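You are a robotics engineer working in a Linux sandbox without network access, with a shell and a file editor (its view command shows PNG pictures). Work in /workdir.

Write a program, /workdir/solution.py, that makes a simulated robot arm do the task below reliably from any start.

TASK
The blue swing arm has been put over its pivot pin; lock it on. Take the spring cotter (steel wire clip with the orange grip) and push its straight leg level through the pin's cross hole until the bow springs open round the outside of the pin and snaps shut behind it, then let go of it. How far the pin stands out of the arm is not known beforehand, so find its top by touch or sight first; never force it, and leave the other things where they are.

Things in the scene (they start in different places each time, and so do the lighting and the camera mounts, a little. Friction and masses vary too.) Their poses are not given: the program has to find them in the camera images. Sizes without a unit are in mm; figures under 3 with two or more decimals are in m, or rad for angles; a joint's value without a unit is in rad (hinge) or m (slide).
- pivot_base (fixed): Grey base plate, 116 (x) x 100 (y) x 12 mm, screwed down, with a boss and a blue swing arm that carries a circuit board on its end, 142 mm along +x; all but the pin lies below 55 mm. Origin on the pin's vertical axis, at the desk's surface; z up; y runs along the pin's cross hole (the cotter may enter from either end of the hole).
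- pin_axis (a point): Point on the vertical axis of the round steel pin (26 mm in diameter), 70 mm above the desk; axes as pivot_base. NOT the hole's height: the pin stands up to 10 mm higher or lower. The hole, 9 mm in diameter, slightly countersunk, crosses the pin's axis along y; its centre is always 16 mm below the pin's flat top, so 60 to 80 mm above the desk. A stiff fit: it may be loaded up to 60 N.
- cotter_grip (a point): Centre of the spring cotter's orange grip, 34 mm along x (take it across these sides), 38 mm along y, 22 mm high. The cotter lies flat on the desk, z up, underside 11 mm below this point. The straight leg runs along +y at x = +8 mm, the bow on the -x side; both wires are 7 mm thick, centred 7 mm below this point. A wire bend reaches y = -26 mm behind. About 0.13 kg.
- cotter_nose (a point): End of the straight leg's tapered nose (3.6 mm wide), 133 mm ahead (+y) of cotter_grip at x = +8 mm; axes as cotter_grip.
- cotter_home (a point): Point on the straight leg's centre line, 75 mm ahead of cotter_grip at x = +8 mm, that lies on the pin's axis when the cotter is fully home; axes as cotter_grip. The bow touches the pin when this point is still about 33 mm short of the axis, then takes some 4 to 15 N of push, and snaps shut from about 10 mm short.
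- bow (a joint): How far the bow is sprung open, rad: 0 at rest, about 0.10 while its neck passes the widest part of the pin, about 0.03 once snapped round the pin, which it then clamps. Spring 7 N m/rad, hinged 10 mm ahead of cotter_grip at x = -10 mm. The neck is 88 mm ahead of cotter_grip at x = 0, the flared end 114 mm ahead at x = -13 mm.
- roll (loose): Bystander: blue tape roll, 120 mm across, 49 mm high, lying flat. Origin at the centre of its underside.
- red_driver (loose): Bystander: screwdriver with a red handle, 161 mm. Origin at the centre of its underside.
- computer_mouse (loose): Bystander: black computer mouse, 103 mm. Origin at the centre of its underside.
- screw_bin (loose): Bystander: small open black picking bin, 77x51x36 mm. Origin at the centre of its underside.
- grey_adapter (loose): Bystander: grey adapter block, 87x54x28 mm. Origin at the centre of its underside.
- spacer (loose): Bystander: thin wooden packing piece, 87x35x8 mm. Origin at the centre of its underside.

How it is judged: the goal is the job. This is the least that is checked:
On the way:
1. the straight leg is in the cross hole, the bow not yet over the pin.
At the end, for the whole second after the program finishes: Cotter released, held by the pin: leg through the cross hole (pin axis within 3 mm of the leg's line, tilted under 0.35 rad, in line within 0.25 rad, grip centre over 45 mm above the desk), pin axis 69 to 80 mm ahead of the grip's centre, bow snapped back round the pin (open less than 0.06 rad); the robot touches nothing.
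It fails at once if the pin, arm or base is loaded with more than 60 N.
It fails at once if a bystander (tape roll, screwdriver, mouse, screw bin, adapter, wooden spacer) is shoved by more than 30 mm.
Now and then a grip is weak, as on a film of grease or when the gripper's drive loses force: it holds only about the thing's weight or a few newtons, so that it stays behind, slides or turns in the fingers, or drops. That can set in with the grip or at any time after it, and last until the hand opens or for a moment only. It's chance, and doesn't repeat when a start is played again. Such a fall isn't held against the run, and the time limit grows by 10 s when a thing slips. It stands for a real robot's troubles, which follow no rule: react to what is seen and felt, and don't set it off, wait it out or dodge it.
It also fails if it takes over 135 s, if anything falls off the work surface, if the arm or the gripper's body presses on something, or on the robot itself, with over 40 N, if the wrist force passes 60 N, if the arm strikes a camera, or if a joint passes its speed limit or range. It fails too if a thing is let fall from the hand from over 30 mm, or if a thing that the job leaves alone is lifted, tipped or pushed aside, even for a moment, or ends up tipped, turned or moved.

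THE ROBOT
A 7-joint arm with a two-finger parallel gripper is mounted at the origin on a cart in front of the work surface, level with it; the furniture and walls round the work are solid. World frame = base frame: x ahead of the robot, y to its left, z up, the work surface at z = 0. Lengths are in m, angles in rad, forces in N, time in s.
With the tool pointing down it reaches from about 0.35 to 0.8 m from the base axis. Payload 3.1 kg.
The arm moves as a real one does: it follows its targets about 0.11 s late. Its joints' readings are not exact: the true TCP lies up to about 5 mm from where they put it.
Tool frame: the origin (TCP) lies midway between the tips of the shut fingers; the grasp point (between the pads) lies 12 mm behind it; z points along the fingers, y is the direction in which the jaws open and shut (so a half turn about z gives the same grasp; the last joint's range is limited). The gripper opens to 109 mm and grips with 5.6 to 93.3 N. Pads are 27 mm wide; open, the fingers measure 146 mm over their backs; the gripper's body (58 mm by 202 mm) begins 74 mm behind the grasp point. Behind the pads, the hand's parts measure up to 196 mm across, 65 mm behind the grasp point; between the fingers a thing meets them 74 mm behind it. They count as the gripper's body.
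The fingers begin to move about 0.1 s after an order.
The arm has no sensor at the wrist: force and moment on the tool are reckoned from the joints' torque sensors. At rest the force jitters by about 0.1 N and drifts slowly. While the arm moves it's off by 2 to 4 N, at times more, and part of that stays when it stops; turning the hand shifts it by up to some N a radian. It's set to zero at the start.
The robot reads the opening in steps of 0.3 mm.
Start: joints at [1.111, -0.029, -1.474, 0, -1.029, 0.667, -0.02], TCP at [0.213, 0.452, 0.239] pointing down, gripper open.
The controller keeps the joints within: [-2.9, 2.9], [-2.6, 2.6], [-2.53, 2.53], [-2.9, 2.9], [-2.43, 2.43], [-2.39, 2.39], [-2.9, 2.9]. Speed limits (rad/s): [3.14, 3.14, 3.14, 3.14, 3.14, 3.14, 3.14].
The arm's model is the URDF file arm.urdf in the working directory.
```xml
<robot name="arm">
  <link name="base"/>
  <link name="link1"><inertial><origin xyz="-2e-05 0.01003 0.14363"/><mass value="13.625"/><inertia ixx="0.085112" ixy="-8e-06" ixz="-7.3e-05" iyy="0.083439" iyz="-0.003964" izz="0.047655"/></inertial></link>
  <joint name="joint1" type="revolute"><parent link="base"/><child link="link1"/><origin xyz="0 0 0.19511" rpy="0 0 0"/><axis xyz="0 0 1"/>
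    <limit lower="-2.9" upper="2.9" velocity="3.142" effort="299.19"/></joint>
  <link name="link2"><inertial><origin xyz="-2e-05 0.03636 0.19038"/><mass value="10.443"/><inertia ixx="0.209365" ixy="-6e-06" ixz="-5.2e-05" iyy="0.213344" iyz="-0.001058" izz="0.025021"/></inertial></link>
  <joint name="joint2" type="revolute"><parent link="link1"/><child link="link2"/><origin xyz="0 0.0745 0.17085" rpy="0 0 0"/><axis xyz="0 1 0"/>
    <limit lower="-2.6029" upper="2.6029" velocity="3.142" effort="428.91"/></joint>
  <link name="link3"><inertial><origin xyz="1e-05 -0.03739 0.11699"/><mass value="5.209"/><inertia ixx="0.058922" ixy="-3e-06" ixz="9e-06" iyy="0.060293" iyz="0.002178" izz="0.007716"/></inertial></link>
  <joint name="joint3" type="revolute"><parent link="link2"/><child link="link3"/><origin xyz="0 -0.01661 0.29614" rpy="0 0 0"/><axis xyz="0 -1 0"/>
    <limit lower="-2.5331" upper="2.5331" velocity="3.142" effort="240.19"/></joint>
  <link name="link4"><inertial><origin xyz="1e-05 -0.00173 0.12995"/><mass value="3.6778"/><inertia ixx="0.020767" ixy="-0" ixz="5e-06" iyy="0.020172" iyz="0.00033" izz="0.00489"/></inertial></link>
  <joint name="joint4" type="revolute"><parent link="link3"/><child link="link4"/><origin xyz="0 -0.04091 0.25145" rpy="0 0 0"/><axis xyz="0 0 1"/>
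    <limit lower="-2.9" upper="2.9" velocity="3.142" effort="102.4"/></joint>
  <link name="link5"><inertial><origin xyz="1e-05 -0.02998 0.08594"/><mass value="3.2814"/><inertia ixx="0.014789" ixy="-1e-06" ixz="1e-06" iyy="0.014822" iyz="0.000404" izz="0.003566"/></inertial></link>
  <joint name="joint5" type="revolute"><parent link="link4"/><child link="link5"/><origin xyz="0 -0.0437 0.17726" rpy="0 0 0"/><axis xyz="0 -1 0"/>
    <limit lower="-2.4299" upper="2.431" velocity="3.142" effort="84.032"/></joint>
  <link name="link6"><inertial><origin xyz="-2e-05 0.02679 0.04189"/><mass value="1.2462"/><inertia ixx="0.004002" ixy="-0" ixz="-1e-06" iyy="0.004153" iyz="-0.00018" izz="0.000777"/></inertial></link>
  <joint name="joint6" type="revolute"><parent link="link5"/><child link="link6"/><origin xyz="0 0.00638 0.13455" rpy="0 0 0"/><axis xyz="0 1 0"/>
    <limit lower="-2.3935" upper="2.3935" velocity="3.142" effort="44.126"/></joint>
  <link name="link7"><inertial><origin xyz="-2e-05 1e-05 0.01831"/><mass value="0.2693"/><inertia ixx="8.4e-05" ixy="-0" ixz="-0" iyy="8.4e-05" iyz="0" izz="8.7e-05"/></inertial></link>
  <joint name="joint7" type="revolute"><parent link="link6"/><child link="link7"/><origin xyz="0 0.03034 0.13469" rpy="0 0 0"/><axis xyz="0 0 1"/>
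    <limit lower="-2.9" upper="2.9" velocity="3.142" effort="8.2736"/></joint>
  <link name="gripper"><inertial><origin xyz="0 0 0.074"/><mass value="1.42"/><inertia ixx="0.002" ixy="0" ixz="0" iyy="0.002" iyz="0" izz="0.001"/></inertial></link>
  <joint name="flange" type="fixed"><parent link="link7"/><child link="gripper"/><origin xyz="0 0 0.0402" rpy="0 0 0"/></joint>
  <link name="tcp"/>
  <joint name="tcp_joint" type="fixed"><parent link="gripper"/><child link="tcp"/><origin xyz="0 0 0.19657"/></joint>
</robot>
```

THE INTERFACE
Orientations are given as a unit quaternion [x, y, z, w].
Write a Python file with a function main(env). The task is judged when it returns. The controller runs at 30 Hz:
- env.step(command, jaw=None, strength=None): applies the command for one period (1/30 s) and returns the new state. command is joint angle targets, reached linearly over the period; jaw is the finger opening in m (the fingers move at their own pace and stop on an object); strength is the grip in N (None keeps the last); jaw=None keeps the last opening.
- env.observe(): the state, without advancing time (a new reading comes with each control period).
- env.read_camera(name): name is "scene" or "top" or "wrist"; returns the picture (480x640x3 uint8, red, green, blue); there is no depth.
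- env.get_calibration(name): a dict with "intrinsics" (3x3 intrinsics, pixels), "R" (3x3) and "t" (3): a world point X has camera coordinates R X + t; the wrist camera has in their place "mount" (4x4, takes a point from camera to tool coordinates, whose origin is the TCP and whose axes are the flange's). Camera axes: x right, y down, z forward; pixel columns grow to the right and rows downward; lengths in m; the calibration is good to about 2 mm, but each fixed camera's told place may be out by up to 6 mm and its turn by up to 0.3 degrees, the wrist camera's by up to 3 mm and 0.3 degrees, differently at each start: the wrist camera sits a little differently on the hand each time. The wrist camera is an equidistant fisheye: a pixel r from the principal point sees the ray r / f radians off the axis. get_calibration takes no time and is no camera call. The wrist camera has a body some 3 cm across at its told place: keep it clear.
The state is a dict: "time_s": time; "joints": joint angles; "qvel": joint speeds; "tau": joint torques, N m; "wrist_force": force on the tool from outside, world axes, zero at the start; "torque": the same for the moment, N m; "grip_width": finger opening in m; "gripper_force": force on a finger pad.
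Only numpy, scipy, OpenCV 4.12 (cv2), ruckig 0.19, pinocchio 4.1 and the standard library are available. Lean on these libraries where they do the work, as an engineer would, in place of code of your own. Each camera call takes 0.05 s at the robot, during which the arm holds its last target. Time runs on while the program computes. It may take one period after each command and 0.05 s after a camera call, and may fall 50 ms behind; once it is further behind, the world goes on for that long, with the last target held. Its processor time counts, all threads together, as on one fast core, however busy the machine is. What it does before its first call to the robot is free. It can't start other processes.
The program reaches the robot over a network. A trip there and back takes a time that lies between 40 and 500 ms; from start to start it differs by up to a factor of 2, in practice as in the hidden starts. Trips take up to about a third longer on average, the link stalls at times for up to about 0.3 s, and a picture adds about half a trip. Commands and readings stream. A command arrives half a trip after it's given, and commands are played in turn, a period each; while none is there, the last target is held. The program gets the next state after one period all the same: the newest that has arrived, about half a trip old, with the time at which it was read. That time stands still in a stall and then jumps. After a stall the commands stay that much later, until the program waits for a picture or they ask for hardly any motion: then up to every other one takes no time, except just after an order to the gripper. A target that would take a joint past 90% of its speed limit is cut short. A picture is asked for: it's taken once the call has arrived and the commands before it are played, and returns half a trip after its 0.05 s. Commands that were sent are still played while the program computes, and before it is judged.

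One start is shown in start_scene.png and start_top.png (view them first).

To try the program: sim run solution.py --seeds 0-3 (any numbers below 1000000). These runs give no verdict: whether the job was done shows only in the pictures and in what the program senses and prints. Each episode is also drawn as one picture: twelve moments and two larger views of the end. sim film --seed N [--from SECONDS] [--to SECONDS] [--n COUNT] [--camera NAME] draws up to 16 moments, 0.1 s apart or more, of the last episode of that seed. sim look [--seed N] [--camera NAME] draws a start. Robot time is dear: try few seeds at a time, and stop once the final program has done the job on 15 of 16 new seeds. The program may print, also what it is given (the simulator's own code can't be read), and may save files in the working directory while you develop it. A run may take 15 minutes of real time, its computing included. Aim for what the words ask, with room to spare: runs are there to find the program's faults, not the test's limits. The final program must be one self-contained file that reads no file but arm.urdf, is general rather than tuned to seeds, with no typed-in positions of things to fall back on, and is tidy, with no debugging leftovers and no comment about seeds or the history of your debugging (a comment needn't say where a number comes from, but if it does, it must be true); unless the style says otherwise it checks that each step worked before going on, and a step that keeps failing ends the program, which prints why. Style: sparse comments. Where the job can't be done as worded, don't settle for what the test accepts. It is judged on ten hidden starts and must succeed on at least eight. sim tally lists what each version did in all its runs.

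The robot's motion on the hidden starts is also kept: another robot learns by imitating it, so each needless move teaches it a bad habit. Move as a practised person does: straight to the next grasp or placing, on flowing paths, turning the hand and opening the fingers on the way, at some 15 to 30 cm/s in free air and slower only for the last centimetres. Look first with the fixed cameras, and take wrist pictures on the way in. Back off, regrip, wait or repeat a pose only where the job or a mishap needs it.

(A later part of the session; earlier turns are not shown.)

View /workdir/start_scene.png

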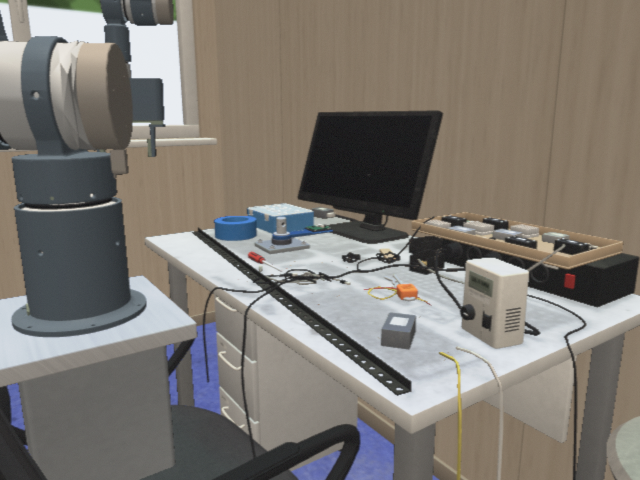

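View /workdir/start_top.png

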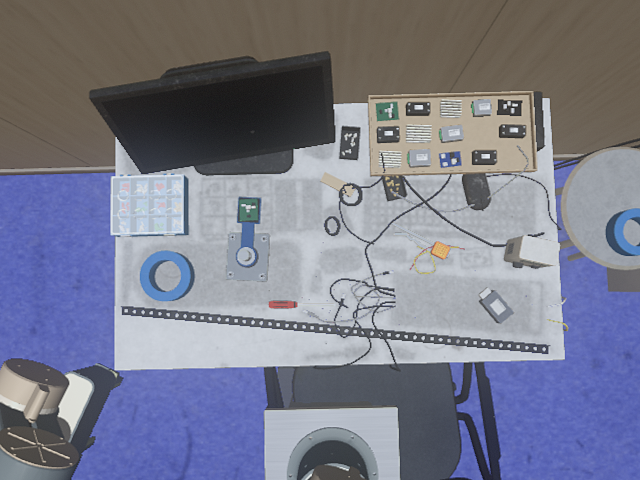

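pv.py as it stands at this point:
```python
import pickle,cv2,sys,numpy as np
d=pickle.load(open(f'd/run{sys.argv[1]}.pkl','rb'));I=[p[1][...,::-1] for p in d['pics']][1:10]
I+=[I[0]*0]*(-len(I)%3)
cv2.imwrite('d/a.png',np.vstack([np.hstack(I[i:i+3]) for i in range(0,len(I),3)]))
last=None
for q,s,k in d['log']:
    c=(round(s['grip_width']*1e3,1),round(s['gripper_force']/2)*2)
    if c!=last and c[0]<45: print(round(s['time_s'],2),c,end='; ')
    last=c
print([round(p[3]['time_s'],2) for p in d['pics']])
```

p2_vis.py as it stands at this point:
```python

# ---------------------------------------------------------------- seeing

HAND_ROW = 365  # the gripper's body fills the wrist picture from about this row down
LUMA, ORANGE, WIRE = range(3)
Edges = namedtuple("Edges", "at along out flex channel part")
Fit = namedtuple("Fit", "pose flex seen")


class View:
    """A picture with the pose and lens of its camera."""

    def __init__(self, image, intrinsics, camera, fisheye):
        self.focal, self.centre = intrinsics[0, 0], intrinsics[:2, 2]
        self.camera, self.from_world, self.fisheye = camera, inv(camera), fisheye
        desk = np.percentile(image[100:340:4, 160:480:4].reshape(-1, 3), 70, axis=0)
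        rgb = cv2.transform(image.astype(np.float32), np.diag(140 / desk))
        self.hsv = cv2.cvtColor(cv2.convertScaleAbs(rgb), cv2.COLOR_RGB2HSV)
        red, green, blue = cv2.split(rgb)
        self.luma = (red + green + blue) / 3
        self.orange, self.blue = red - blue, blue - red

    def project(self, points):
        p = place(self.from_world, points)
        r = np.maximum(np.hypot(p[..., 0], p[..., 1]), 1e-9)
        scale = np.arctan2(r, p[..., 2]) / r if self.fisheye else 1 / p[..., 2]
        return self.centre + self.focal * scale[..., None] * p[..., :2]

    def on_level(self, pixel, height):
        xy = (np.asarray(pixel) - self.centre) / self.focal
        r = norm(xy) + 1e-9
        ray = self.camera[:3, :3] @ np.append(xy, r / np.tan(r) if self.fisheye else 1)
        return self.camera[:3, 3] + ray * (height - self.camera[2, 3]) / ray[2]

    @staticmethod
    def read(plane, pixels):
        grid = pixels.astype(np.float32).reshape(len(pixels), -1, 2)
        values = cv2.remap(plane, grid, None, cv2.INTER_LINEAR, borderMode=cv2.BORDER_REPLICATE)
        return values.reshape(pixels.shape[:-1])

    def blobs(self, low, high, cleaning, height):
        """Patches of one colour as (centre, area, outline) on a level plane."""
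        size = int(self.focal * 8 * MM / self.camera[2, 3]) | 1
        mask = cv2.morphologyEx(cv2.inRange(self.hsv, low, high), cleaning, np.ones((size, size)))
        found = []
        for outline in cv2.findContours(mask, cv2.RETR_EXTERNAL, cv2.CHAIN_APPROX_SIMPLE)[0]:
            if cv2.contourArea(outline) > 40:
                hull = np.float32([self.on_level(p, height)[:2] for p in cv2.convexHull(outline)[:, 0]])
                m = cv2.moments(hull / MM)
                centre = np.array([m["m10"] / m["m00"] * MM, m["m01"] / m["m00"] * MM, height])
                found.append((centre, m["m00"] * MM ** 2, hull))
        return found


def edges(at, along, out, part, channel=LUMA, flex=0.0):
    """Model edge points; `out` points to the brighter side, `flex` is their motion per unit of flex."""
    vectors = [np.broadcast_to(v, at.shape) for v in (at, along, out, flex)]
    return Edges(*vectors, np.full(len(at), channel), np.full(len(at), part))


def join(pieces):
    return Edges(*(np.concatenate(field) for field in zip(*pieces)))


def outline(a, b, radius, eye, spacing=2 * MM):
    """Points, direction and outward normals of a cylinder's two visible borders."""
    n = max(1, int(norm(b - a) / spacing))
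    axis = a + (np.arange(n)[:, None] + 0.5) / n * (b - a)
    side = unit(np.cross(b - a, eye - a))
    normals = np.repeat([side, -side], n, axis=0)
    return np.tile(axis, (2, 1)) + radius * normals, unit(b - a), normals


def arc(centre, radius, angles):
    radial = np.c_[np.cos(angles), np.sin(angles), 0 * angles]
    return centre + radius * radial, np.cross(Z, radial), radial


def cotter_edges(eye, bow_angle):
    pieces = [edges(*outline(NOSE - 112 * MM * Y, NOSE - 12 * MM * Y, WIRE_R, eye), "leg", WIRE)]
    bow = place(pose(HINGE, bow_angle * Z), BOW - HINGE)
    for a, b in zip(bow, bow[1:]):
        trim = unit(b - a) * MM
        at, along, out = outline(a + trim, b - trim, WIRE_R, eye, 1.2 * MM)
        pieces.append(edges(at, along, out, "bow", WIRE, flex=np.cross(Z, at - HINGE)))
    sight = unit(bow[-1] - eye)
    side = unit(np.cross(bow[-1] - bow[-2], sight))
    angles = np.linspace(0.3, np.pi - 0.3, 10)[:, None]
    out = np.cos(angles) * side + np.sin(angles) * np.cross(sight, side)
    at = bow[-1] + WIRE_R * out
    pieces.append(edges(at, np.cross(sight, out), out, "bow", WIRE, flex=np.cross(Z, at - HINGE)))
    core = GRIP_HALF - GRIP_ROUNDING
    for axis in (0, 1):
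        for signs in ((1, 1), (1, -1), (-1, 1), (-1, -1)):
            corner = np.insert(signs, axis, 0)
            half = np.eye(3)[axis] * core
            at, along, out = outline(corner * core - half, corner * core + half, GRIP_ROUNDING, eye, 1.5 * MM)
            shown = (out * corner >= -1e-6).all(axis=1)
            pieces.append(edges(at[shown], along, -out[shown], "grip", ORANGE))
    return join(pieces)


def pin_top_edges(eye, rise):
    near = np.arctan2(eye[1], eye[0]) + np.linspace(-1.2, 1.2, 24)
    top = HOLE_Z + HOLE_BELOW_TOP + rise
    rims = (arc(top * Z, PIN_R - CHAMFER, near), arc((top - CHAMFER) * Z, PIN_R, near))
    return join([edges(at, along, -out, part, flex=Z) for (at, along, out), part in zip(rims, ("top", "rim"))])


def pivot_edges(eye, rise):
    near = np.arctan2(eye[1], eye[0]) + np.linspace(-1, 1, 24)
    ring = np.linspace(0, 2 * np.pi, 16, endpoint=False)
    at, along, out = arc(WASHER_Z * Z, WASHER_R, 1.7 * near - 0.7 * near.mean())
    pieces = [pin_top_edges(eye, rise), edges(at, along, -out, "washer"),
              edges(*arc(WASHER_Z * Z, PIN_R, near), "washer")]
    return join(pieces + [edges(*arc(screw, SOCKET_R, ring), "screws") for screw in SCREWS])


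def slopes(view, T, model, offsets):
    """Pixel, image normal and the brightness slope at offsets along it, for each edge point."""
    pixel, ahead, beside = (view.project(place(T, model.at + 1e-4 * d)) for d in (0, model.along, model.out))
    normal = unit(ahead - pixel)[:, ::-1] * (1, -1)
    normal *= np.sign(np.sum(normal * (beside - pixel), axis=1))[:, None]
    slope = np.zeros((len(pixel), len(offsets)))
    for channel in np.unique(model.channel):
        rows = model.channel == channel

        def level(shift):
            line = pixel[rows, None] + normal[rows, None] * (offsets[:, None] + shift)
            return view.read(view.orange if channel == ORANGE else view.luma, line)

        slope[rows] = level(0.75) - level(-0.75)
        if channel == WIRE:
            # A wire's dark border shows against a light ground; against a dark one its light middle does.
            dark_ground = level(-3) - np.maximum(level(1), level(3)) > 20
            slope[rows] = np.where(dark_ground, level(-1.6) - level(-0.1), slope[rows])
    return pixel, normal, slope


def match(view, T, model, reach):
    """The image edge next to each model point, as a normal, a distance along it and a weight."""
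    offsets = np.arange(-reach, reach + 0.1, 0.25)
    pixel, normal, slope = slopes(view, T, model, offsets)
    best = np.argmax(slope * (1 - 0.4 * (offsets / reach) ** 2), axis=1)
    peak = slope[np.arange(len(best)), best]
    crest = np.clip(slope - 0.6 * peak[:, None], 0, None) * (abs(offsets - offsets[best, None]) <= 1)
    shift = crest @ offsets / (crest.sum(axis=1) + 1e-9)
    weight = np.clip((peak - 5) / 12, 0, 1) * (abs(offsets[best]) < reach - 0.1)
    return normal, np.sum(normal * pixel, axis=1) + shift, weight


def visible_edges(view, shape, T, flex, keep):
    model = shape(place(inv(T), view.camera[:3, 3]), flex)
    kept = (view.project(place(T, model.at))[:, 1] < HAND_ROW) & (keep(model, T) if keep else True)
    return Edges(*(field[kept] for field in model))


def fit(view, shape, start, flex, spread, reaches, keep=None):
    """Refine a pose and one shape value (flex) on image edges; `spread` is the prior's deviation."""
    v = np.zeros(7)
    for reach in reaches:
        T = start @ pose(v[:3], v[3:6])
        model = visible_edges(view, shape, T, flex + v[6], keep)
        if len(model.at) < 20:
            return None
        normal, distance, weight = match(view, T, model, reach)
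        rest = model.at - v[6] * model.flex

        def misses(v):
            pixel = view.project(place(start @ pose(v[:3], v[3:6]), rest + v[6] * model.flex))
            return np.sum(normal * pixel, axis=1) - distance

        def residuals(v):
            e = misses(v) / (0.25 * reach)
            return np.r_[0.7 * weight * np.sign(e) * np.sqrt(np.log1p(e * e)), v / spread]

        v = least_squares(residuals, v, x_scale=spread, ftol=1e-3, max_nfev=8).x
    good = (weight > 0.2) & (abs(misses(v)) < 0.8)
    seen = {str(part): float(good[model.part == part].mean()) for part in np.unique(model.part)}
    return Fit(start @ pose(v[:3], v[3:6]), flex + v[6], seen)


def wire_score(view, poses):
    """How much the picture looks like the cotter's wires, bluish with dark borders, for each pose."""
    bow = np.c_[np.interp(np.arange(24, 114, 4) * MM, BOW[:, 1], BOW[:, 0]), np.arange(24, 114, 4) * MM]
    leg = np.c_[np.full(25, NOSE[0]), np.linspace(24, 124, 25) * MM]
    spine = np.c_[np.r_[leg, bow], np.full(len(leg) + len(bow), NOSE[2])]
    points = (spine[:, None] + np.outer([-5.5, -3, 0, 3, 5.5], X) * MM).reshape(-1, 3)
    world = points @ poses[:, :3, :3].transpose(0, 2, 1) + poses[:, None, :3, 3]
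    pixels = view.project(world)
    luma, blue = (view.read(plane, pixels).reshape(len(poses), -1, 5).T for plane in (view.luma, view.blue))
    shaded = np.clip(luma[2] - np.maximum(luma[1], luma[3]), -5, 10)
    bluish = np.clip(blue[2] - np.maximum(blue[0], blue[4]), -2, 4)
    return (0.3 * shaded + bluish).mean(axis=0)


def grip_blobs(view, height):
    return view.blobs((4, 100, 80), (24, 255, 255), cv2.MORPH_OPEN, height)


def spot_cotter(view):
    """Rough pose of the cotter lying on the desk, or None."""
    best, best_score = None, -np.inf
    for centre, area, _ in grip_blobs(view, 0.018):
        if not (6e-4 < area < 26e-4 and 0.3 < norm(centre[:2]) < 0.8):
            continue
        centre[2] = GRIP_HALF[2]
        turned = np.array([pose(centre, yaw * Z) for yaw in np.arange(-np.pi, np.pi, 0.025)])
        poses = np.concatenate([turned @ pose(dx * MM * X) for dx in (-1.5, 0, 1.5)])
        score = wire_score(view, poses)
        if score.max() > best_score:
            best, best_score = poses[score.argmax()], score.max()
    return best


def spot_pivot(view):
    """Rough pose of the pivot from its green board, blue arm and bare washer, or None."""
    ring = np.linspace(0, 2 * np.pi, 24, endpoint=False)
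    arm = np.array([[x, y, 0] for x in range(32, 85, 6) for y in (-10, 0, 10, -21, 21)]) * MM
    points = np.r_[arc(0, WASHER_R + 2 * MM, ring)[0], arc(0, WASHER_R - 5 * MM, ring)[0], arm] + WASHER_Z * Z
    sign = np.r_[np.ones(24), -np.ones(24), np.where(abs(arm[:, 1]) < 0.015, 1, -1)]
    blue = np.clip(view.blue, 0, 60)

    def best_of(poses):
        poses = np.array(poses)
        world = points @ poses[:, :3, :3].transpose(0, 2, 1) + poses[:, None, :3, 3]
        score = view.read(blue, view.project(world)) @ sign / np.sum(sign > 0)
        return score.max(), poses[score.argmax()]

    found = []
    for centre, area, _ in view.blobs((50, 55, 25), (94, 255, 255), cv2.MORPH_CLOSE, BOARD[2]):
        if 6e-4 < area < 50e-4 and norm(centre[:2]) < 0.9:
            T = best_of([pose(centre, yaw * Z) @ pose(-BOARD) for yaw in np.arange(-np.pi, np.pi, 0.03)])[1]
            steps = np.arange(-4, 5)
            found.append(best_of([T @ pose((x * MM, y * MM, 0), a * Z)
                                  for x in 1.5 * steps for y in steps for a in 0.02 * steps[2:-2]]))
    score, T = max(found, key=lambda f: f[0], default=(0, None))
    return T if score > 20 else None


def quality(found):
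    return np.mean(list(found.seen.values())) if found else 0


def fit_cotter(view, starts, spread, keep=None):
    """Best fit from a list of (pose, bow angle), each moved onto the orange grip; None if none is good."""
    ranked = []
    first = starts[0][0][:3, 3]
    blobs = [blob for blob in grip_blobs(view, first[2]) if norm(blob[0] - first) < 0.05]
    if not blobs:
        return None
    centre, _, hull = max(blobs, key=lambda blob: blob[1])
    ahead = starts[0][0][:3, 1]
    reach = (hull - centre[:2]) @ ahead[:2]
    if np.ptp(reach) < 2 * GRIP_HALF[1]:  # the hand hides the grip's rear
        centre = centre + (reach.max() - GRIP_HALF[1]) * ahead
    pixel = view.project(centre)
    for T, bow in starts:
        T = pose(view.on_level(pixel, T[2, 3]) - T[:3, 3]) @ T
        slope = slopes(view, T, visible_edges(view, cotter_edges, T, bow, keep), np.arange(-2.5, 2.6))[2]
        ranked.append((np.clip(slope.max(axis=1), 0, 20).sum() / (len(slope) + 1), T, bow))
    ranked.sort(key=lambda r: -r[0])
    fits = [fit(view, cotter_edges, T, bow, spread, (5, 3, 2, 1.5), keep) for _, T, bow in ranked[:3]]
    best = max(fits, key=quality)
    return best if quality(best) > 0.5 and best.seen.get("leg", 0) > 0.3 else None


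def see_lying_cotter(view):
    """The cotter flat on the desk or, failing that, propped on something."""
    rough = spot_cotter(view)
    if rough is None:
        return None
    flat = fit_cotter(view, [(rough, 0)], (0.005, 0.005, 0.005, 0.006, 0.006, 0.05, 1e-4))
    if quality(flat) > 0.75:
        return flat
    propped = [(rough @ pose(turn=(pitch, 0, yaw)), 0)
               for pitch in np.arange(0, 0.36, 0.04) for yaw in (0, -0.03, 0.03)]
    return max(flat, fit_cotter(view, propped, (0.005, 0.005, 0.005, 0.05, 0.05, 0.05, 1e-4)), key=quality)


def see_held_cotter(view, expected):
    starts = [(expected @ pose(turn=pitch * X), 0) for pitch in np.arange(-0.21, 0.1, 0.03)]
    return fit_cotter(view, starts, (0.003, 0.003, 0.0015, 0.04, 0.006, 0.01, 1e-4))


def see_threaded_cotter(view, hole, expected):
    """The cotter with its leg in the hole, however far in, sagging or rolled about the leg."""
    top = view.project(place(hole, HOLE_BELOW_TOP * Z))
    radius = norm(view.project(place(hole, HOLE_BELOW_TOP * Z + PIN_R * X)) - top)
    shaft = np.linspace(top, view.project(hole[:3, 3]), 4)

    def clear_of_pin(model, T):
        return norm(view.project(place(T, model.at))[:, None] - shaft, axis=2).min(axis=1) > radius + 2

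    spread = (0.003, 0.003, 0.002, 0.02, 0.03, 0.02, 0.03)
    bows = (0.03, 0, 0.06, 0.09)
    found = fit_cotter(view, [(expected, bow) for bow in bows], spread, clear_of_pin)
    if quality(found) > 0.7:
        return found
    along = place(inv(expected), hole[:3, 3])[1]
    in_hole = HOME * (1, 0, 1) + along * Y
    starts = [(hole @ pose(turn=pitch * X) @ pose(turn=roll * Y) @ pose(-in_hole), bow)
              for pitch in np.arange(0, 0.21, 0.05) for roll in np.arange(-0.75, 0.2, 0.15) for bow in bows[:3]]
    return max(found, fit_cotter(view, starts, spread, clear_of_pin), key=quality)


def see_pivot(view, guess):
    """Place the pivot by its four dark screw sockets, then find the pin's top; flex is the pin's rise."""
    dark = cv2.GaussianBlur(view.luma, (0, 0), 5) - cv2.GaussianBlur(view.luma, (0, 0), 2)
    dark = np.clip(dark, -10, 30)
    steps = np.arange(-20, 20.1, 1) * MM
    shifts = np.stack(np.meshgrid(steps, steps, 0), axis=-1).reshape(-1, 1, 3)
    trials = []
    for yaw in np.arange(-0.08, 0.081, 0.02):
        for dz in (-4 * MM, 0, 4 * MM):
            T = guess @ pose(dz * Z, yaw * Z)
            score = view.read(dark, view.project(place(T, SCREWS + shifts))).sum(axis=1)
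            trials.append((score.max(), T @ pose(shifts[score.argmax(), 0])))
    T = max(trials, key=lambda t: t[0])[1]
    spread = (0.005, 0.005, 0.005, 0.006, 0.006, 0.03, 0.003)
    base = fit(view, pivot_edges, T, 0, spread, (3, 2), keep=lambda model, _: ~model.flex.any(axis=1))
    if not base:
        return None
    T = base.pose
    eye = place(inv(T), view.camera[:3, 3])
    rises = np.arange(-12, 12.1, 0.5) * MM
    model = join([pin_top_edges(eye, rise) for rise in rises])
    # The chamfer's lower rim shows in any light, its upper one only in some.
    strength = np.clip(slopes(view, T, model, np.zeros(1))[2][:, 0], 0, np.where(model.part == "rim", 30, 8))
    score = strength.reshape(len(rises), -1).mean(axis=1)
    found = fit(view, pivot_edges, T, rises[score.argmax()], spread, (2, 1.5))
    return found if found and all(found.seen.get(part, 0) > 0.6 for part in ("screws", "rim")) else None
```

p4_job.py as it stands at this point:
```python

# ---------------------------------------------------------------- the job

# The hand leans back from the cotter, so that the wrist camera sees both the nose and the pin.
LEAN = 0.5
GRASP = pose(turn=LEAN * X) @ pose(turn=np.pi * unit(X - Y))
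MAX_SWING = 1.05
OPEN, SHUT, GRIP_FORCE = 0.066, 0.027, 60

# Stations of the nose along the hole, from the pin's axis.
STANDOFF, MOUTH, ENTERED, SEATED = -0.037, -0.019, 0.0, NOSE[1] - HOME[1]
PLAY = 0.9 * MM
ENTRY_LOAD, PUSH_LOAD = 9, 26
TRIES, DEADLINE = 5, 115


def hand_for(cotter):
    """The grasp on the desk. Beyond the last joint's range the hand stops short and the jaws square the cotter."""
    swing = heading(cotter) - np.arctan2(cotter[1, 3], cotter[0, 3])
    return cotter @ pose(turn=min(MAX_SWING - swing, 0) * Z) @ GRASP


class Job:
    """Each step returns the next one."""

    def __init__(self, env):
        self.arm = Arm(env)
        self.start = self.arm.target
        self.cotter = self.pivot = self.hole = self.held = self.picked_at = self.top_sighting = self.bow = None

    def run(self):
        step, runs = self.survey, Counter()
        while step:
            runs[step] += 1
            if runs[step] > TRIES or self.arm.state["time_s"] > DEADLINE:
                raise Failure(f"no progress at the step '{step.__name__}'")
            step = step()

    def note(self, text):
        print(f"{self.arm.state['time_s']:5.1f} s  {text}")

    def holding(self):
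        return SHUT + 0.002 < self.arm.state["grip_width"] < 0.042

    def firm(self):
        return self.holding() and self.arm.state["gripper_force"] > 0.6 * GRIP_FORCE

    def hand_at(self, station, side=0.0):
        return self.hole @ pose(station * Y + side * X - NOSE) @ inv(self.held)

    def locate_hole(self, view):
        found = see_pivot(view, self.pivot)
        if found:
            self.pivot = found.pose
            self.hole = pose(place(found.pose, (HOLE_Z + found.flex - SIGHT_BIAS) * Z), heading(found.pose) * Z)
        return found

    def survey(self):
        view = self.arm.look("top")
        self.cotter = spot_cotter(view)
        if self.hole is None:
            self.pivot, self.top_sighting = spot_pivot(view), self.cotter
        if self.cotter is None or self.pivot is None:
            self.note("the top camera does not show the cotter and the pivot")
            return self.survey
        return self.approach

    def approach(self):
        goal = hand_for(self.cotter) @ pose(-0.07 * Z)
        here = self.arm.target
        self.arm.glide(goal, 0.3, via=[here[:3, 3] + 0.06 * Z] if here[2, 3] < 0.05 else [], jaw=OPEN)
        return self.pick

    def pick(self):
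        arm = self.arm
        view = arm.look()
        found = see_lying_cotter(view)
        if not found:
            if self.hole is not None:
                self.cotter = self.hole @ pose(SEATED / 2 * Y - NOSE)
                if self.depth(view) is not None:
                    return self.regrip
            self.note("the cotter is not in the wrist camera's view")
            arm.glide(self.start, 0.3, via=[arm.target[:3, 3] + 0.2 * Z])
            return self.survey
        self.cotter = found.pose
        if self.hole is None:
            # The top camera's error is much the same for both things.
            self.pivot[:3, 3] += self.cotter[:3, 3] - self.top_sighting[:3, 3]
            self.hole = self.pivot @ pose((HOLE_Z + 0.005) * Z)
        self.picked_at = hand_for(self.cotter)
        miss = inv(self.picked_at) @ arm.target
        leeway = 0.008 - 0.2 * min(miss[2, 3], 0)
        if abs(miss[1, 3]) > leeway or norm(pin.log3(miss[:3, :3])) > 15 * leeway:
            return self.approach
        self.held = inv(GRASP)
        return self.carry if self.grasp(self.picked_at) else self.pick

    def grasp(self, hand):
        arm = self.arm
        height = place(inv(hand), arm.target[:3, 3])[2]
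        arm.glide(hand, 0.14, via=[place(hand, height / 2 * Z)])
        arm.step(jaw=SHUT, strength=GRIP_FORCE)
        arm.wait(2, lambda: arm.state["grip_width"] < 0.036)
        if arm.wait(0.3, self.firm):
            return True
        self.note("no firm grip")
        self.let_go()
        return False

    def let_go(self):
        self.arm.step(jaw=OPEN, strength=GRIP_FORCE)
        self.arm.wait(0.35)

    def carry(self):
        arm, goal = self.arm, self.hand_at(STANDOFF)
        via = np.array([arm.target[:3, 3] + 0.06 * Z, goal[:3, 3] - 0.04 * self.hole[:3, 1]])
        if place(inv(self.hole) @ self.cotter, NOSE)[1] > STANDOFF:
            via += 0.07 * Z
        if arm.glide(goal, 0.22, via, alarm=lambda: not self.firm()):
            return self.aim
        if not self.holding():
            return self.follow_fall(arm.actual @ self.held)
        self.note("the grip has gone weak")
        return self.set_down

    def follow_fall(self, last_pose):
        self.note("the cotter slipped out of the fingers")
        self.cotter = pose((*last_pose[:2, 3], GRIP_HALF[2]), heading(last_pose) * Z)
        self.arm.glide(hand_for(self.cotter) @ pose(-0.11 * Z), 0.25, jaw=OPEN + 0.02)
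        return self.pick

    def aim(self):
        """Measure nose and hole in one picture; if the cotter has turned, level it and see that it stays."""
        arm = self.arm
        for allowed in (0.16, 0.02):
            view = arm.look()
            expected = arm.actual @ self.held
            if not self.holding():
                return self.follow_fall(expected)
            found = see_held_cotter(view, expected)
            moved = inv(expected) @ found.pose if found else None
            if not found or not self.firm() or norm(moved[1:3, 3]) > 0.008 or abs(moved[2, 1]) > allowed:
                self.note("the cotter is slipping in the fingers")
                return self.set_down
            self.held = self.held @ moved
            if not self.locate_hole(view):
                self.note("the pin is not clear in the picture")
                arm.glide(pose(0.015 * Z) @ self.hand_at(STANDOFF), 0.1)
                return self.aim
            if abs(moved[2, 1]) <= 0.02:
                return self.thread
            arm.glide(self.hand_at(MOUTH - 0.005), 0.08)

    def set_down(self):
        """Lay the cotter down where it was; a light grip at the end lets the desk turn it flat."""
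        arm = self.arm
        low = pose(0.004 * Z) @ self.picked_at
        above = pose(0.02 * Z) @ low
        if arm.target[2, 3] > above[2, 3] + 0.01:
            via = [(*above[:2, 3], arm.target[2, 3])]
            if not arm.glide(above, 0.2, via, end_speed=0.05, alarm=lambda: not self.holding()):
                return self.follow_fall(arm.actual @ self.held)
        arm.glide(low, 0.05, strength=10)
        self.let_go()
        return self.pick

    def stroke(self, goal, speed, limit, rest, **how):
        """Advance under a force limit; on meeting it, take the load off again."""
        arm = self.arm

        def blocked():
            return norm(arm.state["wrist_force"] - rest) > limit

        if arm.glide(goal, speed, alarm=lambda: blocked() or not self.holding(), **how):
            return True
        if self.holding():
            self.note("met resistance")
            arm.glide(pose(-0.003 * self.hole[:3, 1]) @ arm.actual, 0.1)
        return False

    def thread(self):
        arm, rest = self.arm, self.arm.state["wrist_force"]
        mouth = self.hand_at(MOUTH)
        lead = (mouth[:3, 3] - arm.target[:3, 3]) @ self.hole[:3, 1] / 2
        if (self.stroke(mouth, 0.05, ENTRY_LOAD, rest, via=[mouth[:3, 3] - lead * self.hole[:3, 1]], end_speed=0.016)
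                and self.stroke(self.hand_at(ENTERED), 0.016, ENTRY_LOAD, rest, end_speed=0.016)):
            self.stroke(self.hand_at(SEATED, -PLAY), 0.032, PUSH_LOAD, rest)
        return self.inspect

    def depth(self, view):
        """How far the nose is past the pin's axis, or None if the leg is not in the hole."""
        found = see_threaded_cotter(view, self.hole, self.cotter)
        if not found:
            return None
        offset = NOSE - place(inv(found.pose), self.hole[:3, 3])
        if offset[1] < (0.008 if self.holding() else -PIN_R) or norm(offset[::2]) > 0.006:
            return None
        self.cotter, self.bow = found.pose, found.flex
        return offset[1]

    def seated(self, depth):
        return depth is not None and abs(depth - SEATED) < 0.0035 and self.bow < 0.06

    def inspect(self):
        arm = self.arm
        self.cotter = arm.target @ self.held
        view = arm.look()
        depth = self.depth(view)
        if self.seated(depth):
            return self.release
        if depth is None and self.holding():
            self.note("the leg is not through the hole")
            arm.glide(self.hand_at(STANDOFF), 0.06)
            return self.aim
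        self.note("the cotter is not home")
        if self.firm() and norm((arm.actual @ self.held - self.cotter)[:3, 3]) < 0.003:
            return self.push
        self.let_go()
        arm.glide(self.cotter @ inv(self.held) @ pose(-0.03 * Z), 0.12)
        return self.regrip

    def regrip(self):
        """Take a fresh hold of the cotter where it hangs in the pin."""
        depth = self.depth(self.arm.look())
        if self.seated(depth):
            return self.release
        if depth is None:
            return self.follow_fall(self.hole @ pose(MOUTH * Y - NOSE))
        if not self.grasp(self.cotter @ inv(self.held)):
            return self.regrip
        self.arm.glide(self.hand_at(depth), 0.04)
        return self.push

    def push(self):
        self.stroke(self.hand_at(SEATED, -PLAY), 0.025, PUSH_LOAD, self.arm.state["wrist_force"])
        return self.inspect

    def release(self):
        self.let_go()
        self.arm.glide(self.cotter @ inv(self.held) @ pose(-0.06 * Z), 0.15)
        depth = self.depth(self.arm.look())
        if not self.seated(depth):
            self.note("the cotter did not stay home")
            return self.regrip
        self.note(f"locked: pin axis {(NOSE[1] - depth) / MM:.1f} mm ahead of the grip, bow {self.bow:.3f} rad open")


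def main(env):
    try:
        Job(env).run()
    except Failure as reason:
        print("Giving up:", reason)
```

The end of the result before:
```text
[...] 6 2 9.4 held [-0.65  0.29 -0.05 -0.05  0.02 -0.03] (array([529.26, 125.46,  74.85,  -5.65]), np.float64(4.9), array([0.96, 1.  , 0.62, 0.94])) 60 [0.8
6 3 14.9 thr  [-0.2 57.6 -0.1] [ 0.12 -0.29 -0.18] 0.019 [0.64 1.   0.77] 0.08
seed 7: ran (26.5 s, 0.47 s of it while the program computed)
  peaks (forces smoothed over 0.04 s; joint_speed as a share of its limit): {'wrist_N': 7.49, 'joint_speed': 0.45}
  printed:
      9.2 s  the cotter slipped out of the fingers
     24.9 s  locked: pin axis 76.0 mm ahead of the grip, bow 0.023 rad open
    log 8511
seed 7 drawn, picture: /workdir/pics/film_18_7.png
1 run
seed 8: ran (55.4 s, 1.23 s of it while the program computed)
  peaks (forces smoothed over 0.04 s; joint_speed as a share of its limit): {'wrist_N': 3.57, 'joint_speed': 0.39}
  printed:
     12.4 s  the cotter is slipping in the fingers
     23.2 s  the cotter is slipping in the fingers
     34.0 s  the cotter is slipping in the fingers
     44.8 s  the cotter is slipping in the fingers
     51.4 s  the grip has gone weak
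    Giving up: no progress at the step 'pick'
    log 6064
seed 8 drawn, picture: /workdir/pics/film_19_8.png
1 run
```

```bash
cd /workdir; python3 replay.py 8511 6064 | sed 's/np.float64//;s/array//g'; python3 pv.py 6064
```

View /workdir/d/a.png

```text
8511 1 4.5 lie  [ 492.21 -196.7    11.31   -0.03   -0.06   17.34] [0.71 0.97 0.96] 0.04
8511 2 9.2 held None (([533.04, 187.44,  74.96, -12.47]), (7.4), ([1., 1., 0., 1.])) 0 None 0.05
8511 3 11.0 lie  [503.99 -12.     9.5   -0.08  -0.04   5.29] [0.88 1.   0.94] 0.05
8511 4 13.0 lie  [504.1  -12.67  10.86  -0.17  -0.     5.12] [0.95 1.   0.96] 0.04
8511 5 17.0 held [-2.16  0.36  0.47 -0.24 -0.02 -0.8 ] (([533.21, 187.21,  75.16, -12.48]), (7.4), ([1.  , 1.  , 0.  , 0.96])) 60 [0.87 0.84 0.92] 0.15
8511 6 22.5 thr  [-0.2 57.8 -0.5] [ 0.22  1.05 -0.28] 0.018 [0.76 1.   0.88] 0.07
8511 7 24.9 thr  [ 0.1 57.   0.2] [ 3.8  -3.45 -0.94] 0.023 [0.88 1.   0.97] 0.09
6064 1 5.1 lie  [ 543.54 -248.66   10.96   -0.22   -0.    -11.19] [0.92 0.98 0.75] 0.04
6064 2 10.3 held [-2.79  0.56 -1.43 -6.96  0.3  -0.73] (([516.21, 195.4 ,  62.19,  13.01]), (-6.7), ([0.96, 1.  , 1.  , 0.9 ])) 60 [0.34 0.98 0.73] 0.17
6064 3 12.4 held [-2.41  0.59  0.08  0.14 -0.   -1.05] (([516.42, 195.11,  62.17,  12.97]), (-6.6), ([0.96, 1.  , 1.  , 0.79])) 60 [0.87 0.88 0.76] 0.15
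6064 4 16.7 lie  [ 541.13 -248.49   11.55   -0.14   -0.    -11.38] [0.9  0.97 0.89] 0.04
6064 5 21.1 held [-2.69  0.34 -1.1  -5.46  0.2  -1.25] (([516.21, 195.41,  62.2 ,  13.03]), (-6.6), ([0.96, 1.  , 1.  , 1.  ])) 60 [0.34 0.98 0.67] 0.17
6064 6 23.2 held [-2.77  0.37 -1.31 -6.12  0.19 -1.35] (([516.39, 195.19,  62.04,  13.01]), (-6.5), ([0.96, 1.  , 1.  , 0.79])) 60 [0.33 0.98 0.73] 0.15
6064 7 27.5 lie  [ 536.93 -248.43   11.11   -0.05    0.15  -13.54] [0.9  0.98 0.9 ] 0.04
6064 8 32.0 held [-2.18  0.81  1.26 -1.96  0.02 -1.05] (([516.39, 195.3 ,  62.19,  13.03]), (-6.6), ([0.92, 1.  , 1.  , 0.96])) 60 [0.6  0.77 0.68] 0.17
6064 9 34.0 held [-2.68  1.02 -0.92 -4.84  0.21 -1.19] (([516.49, 195.06,  62.02,  13.  ]), (-6.4), ([1.  , 1.  , 1.  , 0.83])) 60 [0.36 0.98 0.66] 0.16
6064 10 38.3 lie  [ 534.98 -247.66   11.34   -0.14    0.07  -14.65] [0.93 0.98 0.87] 0.05
6064 11 42.8 held [-2.18  0.6   0.96 -2.14  0.02 -1.03] (([516.27, 195.34,  62.22,  13.03]), (-6.7), ([0.92, 1.  , 1.  , 0.98])) 60 [0.54 0.75 0.72] 0.16
6064 12 44.8 held [-2.24  0.61  0.95 -1.76  0.17 -1.23] (([516.42, 195.15,  61.94,  12.97]), (-6.4), ([0.96, 1.  , 1.  , 0.83])) 60 [0.62 0.75 0.66] 0.16
6064 13 49.1 lie  [ 533.04 -246.97   11.12   -0.05    0.16  -15.78] [0.9  0.97 0.87] 0.05
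7.16 (40.9, 0); 7.19 (34.5, 0); 7.22 (33.6, 60); 14.1 (33.9, 6); 14.23 (33.9, 4); 18.03 (40.9, 0); 18.07 (34.5, 2); 18.1 (33.6, 60); 25.87 (33.9, 10); 26.63 (33.6, 60); 28.88 (40.9, 0); 28.92 (34.5, 0); 28.95 (33.6, 60); 36.73 (33.9, 10); 37.49 (33.6, 60); 39.63 (40.9, 0); 39.67 (34.5, 2); 39.7 (33.6, 60); 47.45 (33.9, 10); 48.25 (33.6, 60); 50.43 (40.9, 0); 50.47 (34.5, 2); 50.5 (33.6, 60); 51.17 (33.6, 44); 51.2 (33.9, 14); 51.23 (33.9, 10); 51.27 (33.9, 8); 51.4 (33.6, 60); 52.97 (33.9, 10); [0.55, 5.08, 10.29, 12.44, 16.73, 21.13, 23.16, 27.47, 32.02, 34.03, 38.33, 42.77, 44.78, 49.08]
```

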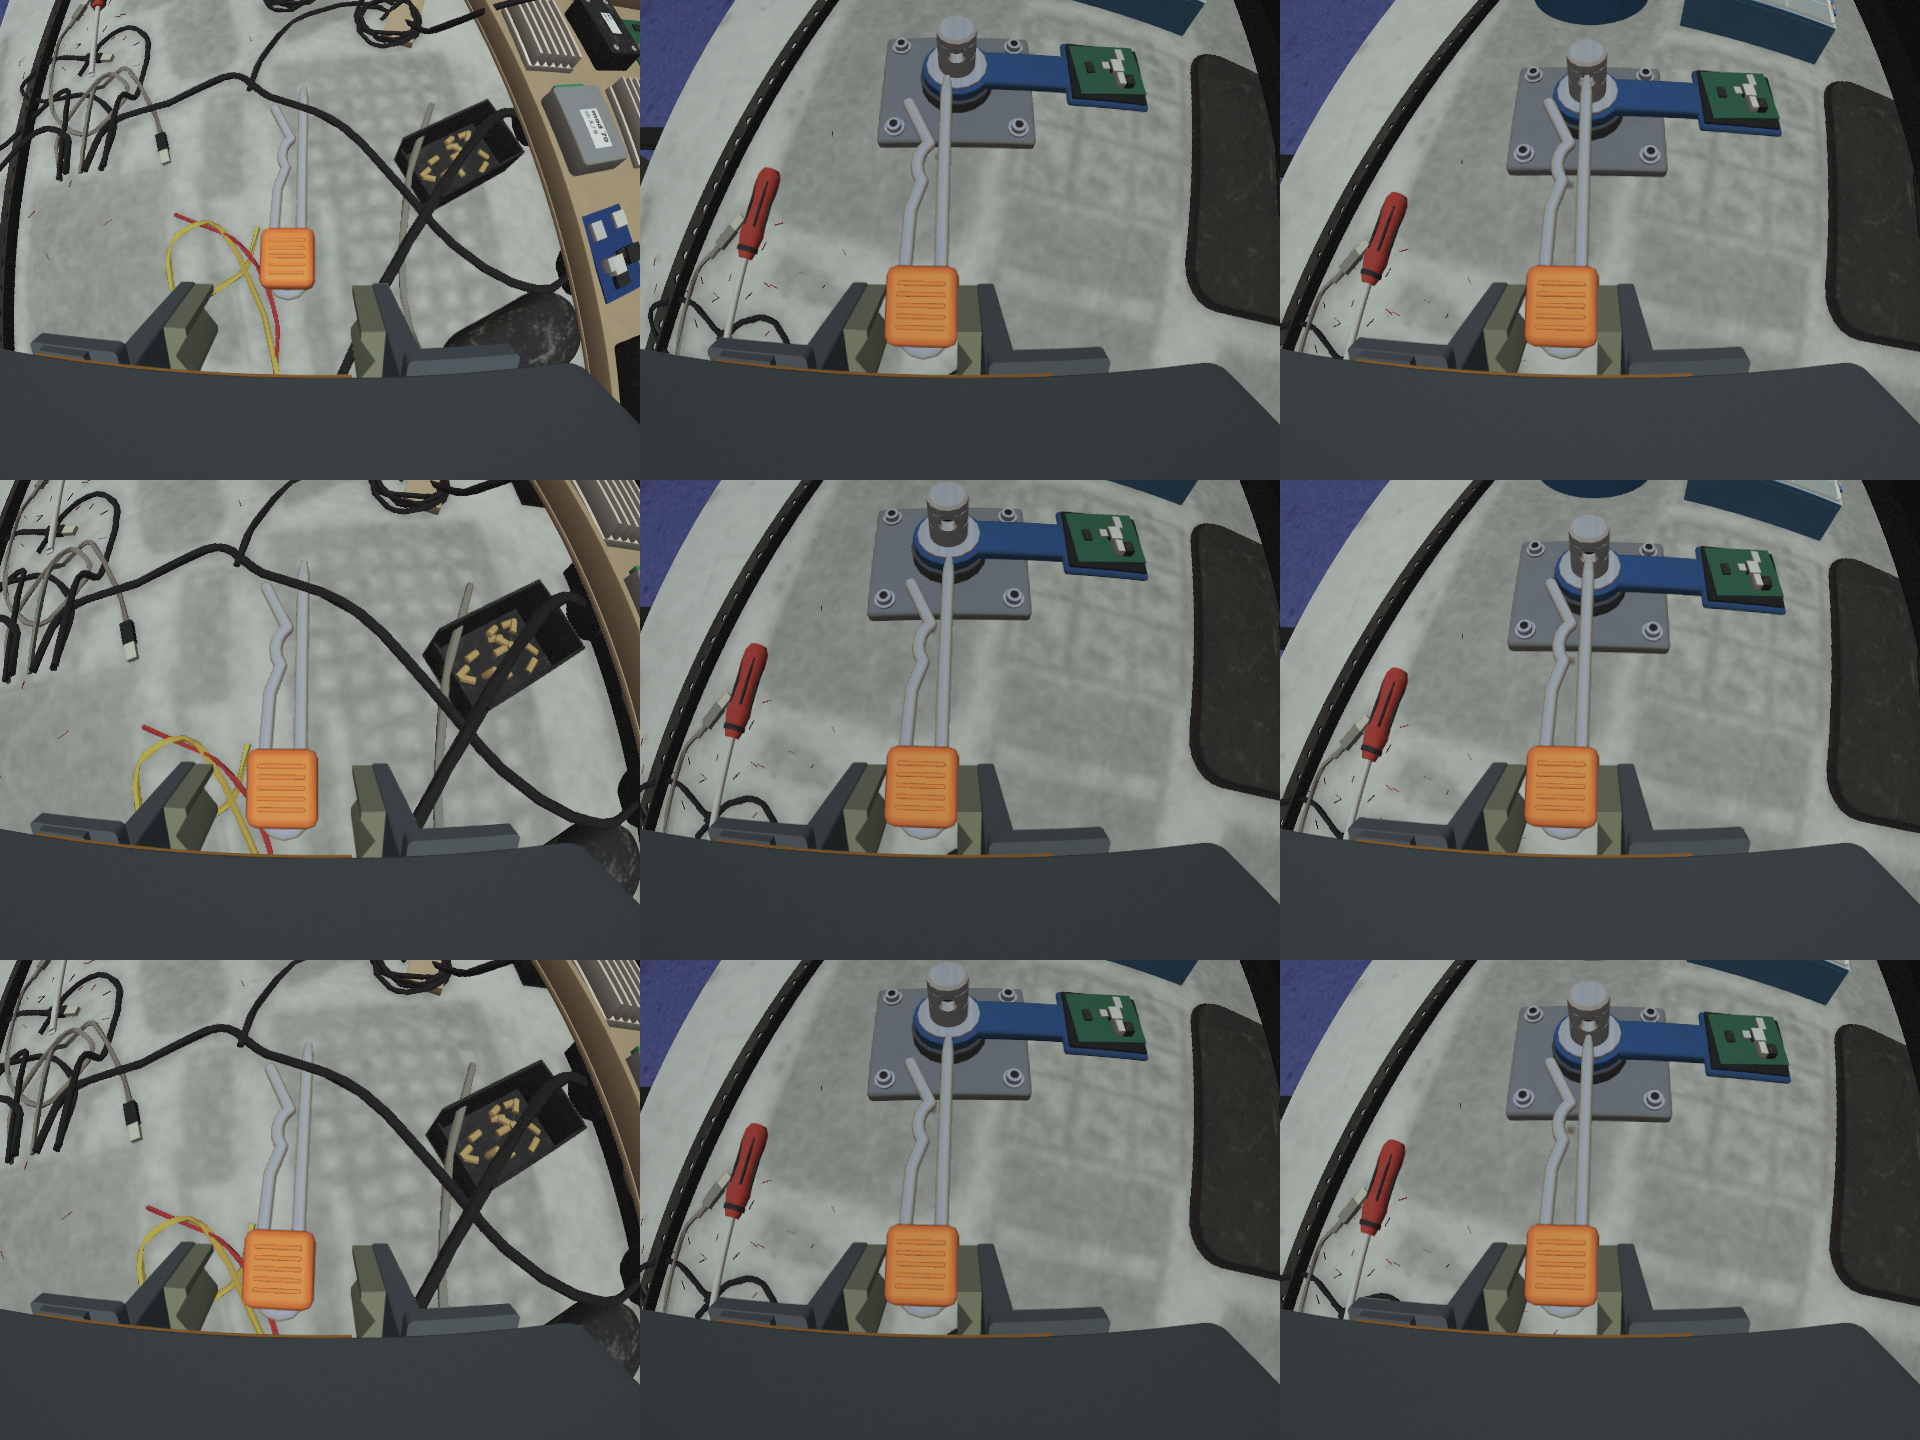

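```bash
cd /workdir; python3 - <<'E'
s=open('p2_vis.py').read()
a=s.index("def fit_cotter(");b=s.index("def see_threaded_cotter")
s=s[:a]+'''def fit_cotter(view, starts, spread, keep=None):
    """Best fit from a list of (pose, bow angle), each moved onto the orange grip; None if none is good."""
    first = starts[0][0]
    blobs = [blob for blob in grip_blobs(view, first[2, 3]) if norm(blob[0] - first[:3, 3]) < 0.05]
    if not blobs:
        return None
    centre, _, hull = max(blobs, key=lambda blob: blob[1])
    reach = (hull - centre[:2]) @ first[:2, 1]
    if np.ptp(reach) < 2 * GRIP_HALF[1]:  # the hand hides the grip's rear
        centre = centre + (reach.max() - GRIP_HALF[1]) * first[:3, 1]
    pixel = view.project(centre)

    def best_of(starts, slack, reaches):
        def support(start):
            model = visible_edges(view, cotter_edges, *start, keep)
            slope = slopes(view, start[0], model, np.arange(-slack, slack + 0.1))[2]
            return np.clip(slope.max(axis=1), 0, 15).sum() / (len(slope) + 1)

        likely = sorted(starts, key=support)[-2:]
        return max((fit(view, cotter_edges, T, bow, spread, reaches, keep) for T, bow in likely), key=quality)

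    best = best_of([(pose(view.on_level(pixel, T[2, 3]) - T[:3, 3]) @ T, bow) for T, bow in starts], 2.5, (5, 3, 2))
    if best:
        # Only the bow's bends show the pitch, and only once the rest is lined up.
        pitches = np.linspace(-4, 4, 25) * spread[3]
        best = best_of([(best.pose @ pose(turn=pitch * X), best.flex) for pitch in pitches], 0.5, (3, 2, 1.5))
    return best if best and all(best.seen.get(part, 0) > 0.45 for part in ("grip", "leg", "bow")) else None


def see_lying_cotter(view):
    """The cotter flat on the desk or, failing that, propped on something."""
    rough = spot_cotter(view)
    if rough is None:
        return None
    flat = fit_cotter(view, [(rough, 0)], (0.005, 0.005, 0.005, 0.004, 0.006, 0.05, 1e-4))
    if flat and min(flat.seen.values()) > 0.65:
        return flat
    propped = [(rough @ pose(turn=(pitch, 0, yaw)), 0) for pitch in (0, 0.1, 0.2, 0.3) for yaw in (0, -0.03, 0.03)]
    return max(flat, fit_cotter(view, propped, (0.005, 0.005, 0.005, 0.05, 0.05, 0.05, 1e-4)), key=quality)


def see_held_cotter(view, expected):
    starts = [(expected @ pose(turn=(pitch, 0, yaw)), 0) for pitch in (0, -0.08, -0.16) for yaw in (0, -0.02, 0.02)]
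    return fit_cotter(view, starts, (0.003, 0.003, 0.0015, 0.045, 0.006, 0.02, 1e-4))


'''+s[b:]
open('p2_vis.py','w').write(s)
E
sed -i 's/TRIES, DEADLINE = 5/TRIES, DEADLINE = 7/' p4_job.py
python3 replay.py 8511 6064 4 5 6 3 2| sed 's/np.float64//;s/array//g'
```

```text
8511 1 4.5 lie  [ 492.18 -196.67   10.98    0.27   -0.15   17.34] [0.72 0.97 0.95] 0.14
8511 2 9.2 held None (([533.04, 187.44,  74.96, -12.47]), (7.4), ([1., 1., 0., 1.])) 0 None 0.04
8511 3 11.0 lie  [503.99 -11.99   9.48  -0.07  -0.06   5.29] [0.88 1.   0.94] 0.13
8511 4 13.0 lie  [504.1  -12.68  10.9   -0.21  -0.     5.12] [0.95 1.   0.96] 0.12
8511 5 17.0 held [-2.19  0.39  0.25 -0.06 -0.   -0.84] (([533.21, 187.21,  75.16, -12.48]), (7.4), ([1.  , 1.  , 0.  , 0.96])) 60 [0.84 0.75 0.91] 0.19
8511 6 22.5 thr  [-0.3 57.8 -0.6] [ 0.22  1.21 -0.3 ] 0.018 [0.74 1.   0.88] 0.13
8511 7 24.9 thr  [ 0.1 57.2  0.4] [ 4.65 -4.76 -1.1 ] 0.025 [0.92 1.   0.94] 0.14
6064 1 5.1 lie  [ 543.55 -248.69   11.14   -0.35    0.01  -11.19] [0.91 0.98 0.73] 0.14
6064 2 10.3 held [-2.45  0.61 -0.26  0.16 -0.01 -1.05] (([516.21, 195.4 ,  62.19,  13.01]), (-6.7), ([0.96, 1.  , 1.  , 0.9 ])) 60 [0.78 0.86 0.79] 0.19
6064 3 12.4 held [-2.54  0.69 -0.68  0.48  0.01 -1.13] (([516.42, 195.11,  62.17,  12.97]), (-6.6), ([0.96, 1.  , 1.  , 0.79])) 60 [0.81 1.   0.76] 0.2
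6064 4 16.7 lie  [ 541.09 -248.45   11.01    0.29   -0.14  -11.39] [0.92 0.97 0.9 ] 0.14
6064 5 21.1 held [-2.38  0.39 -0.04 -0.1  -0.05 -1.53] (([516.21, 195.41,  62.2 ,  13.03]), (-6.6), ([0.96, 1.  , 1.  , 1.  ])) 60 [0.83 0.8  0.69] 0.21
6064 6 23.2 held [-2.45  0.45 -0.39  0.2  -0.08 -1.6 ] (([516.39, 195.19,  62.04,  13.01]), (-6.5), ([0.96, 1.  , 1.  , 0.79])) 60 [0.77 0.91 0.7 ] 0.21
6064 7 27.5 lie  [ 536.94 -248.44   11.23   -0.14    0.26  -13.55] [0.9  0.98 0.9 ] 0.13
6064 8 32.0 held [-2.36  1.04  0.09 -0.13 -0.05 -1.36] (([516.39, 195.3 ,  62.19,  13.03]), (-6.6), ([0.92, 1.  , 1.  , 0.96])) 60 [0.82 0.81 0.64] 0.19
6064 9 34.0 held [-2.4   1.07 -0.1   0.1  -0.07 -1.39] (([516.49, 195.06,  62.02,  13.  ]), (-6.4), ([1.  , 1.  , 1.  , 0.83])) 60 [0.82 0.84 0.69] 0.21
6064 10 38.3 lie  [ 535.01 -247.72   11.95   -0.59    0.27  -14.66] [0.94 0.98 0.86] 0.13
6064 11 42.8 held [-2.41  0.87 -0.34  0.04  0.01 -1.44] (([516.27, 195.34,  62.22,  13.03]), (-6.7), ([0.92, 1.  , 1.  , 0.98])) 60 [0.81 0.84 0.67] 0.19
6064 12 44.8 held [-2.47  0.93 -0.67  0.3  -0.02 -1.48] (([516.42, 195.15,  61.94,  12.97]), (-6.4), ([0.96, 1.  , 1.  , 0.83])) 60 [0.81 0.92 0.67] 0.18
6064 13 49.1 lie  [ 533.07 -247.02   11.6    -0.38    0.33  -15.79] [0.9  0.97 0.89] 0.13
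4 1 4.9 lie  [ 474.72 -242.96   11.23    0.19   -0.24  -24.36] [0.94 0.97 0.92] 0.13
4 2 9.8 held [-1.48  0.48  0.3  -0.24  0.19 -0.48] (([501.39, 114.11,  75.33,   3.77]), (6.1), ([0.96, 1.  , 1.  , 0.96])) 60 [0.95 1.   0.97] 0.18
4 3 15.4 thr  [-0.4 57.5  0.1] [-0.19  0.6  -0.09] 0.02 [0.89 1.   0.93] 0.12
4 4 18.1 thr  [-0.3 57.  -0.2] [ 4.4  -4.27 -1.02] 0.022 [0.72 1.   0.98] 0.13
5 1 4.8 lie  [ 521.98 -247.95    9.18   -0.25   -0.09  -23.29] [0.94 0.95 0.97] 0.13
5 2 9.7 held [ -1.67  -3.98  -8.93 -14.91   0.05  -0.1 ] (([553.3 , 147.05,  74.61, -19.06]), (8.7), ([0.96, 1.  , 0.  , 1.  ])) 60 [0.9  1.   0.96] 0.21
5 3 13.5 lie  [ 519.1  -247.2     9.21   -0.27   -0.04  -21.71] [0.98 0.98 1.  ] 0.12
5 4 17.5 held [-1.47 -0.05  0.01  0.02  0.1  -0.49] (([553.3 , 147.1 ,  74.58, -19.05]), (8.7), ([1.  , 1.  , 0.  , 0.98])) 60 [0.82 1.   0.96] 0.18
5 5 23.1 thr  [ 0.1 57.7  0.1] [ 0.12  0.29 -0.2 ] 0.02 [0.79 1.   0.95] 0.13
5 6 25.6 thr  [ 0.4 57.2 -0. ] [ 4.99 -2.99 -1.04] 0.025 [0.77 1.   0.97] 0.15
6 1 4.8 lie  [ 555.76 -222.87   12.48    0.08   -0.23  -13.5 ] [0.84 1.   0.88] 0.12
6 2 9.4 held [-0.65  0.29 -0.05 -0.05  0.04 -0.03] (([529.26, 125.46,  74.85,  -5.65]), (4.9), ([0.96, 1.  , 0.62, 0.94])) 60 [0.85 1.   0.84] 0.19
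6 3 14.9 thr  [-0.2 57.7 -0. ] [ 0.24 -0.51 -0.17] 0.019 [0.66 1.   0.77] 0.14
6 4 17.5 thr  [-0.1 56.9  0. ] [ 4.46 -5.21 -1.06] 0.024 [0.75 1.   0.95] 0.14
6 5 18.7 thr  [-0.4 57.1 -0.4] [ 4.55 -5.08 -1.09] 0.025 [0.7  1.   0.97] 0.15
6 6 20.8 thr  [-0.3 57.5 -0.1] [ 4.96 -5.9  -1.27] 0.027 [0.75 1.   0.88] 0.14
6 8 27.9 thr  [-0.1 57.4 -0.2] [ 4.54 -7.24 -1.68] 0.024 [0.71 1.   0.82] 0.16
6 10 35.0 thr  [-0.1 57.3 -0.2] [ 4.64 -7.67 -1.68] 0.025 [0.63 1.   0.82] 0.15
6 12 42.1 thr  [-0.1 57.3 -0.5] [ 4.5  -7.46 -1.75] 0.024 [0.74 1.   0.79] 0.16
3 1 4.8 lie  [ 520.66 -212.03    9.57   -0.18    0.1   -31.19] [0.88 0.89 0.9 ] 0.13
3 2 9.9 held [-1.09 -6.88 -0.15 -0.08  0.22 -0.16] (([512.71, 120.62,  63.02, -18.89]), (-3.2), ([1., 1., 1., 1.])) 60 [0.86 1.   0.95] 0.2
3 3 12.1 held [-1.09 -6.9  -0.28 -0.11  0.09 -0.12] (([513.07, 120.05,  63.25, -18.93]), (-3.1), ([1.  , 1.  , 1.  , 0.83])) 60 [0.86 1.   0.9 ] 0.2
3 4 27.4 thr  [-0.8  5.  -0.2] [-0.35 -0.03 -0.01] 0.001 [0.88 1.   0.86] 0.15
3 5 31.5 thr  [-0.2 57.7 -0.1] [-0.62 -0.03  0.02] 0.028 [0.7  1.   0.84] 0.15
3 6 34.1 thr  [-0.5 57.6 -0.1] [ 5.07 -2.13 -0.24] 0.022 [0.71 1.   0.81] 0.14
2 1 4.9 lie  [ 491.93 -245.47    9.94    0.42   -0.11   -8.64] [0.94 0.92 0.97] 0.13
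2 2 8.0 held [-3.63 -6.   -0.16 -0.05  0.01 -0.03] None 39 [0.95 0.81 0.97] 0.19
2 3 11.3 held [-3.55 -6.97 -0.58 -3.76  0.31 -0.07] (([525.98, 189.83,  70.8 ,  20.7 ]), (2.5), ([0.96, 1.  , 0.46, 0.98])) 40 [0.87 0.8  0.88] 0.19
2 4 13.5 held [-3.57 -6.97 -0.78 -3.71  0.32 -0.09] (([526.1 , 189.37,  70.96,  20.58]), (2.6), ([0.96, 1.  , 0.38, 0.83])) 40 [0.82 0.83 0.82] 0.19
2 5 18.0 thr  [-0.1 18.  25.6] [ 0.16  0.58 -0.12] -0.007 [0.71 0.83 0.75] 0.15
2 6 23.0 thr  [ 0.4 19.  20.1] [ 1.68 -0.23 -0.19] -0.004 [0.75 0.89 0.73] 0.15
2 7 26.6 held [-3.58 -6.95 -0.84 -3.72  0.21 -0.08] (([526.2 , 189.24,  70.85,  20.6 ]), (2.6), ([0.79, 1.  , 0.38, 0.77])) 40 [0.73 0.83 0.83] 0.21
2 8 29.7 held [-3.58 -6.97 -0.8  -3.7   0.31 -0.09] (([526.17, 189.4 ,  70.86,  20.61]), (2.5), ([0.96, 1.  , 0.5 , 0.79])) 40 [0.8  0.83 0.84] 0.2
2 9 35.9 thr  [ 1.7 -8.2 -8.1] [ 0.03  0.21 -0.2 ] -0.006 [0.84 0.83 0.81] 0.15
```

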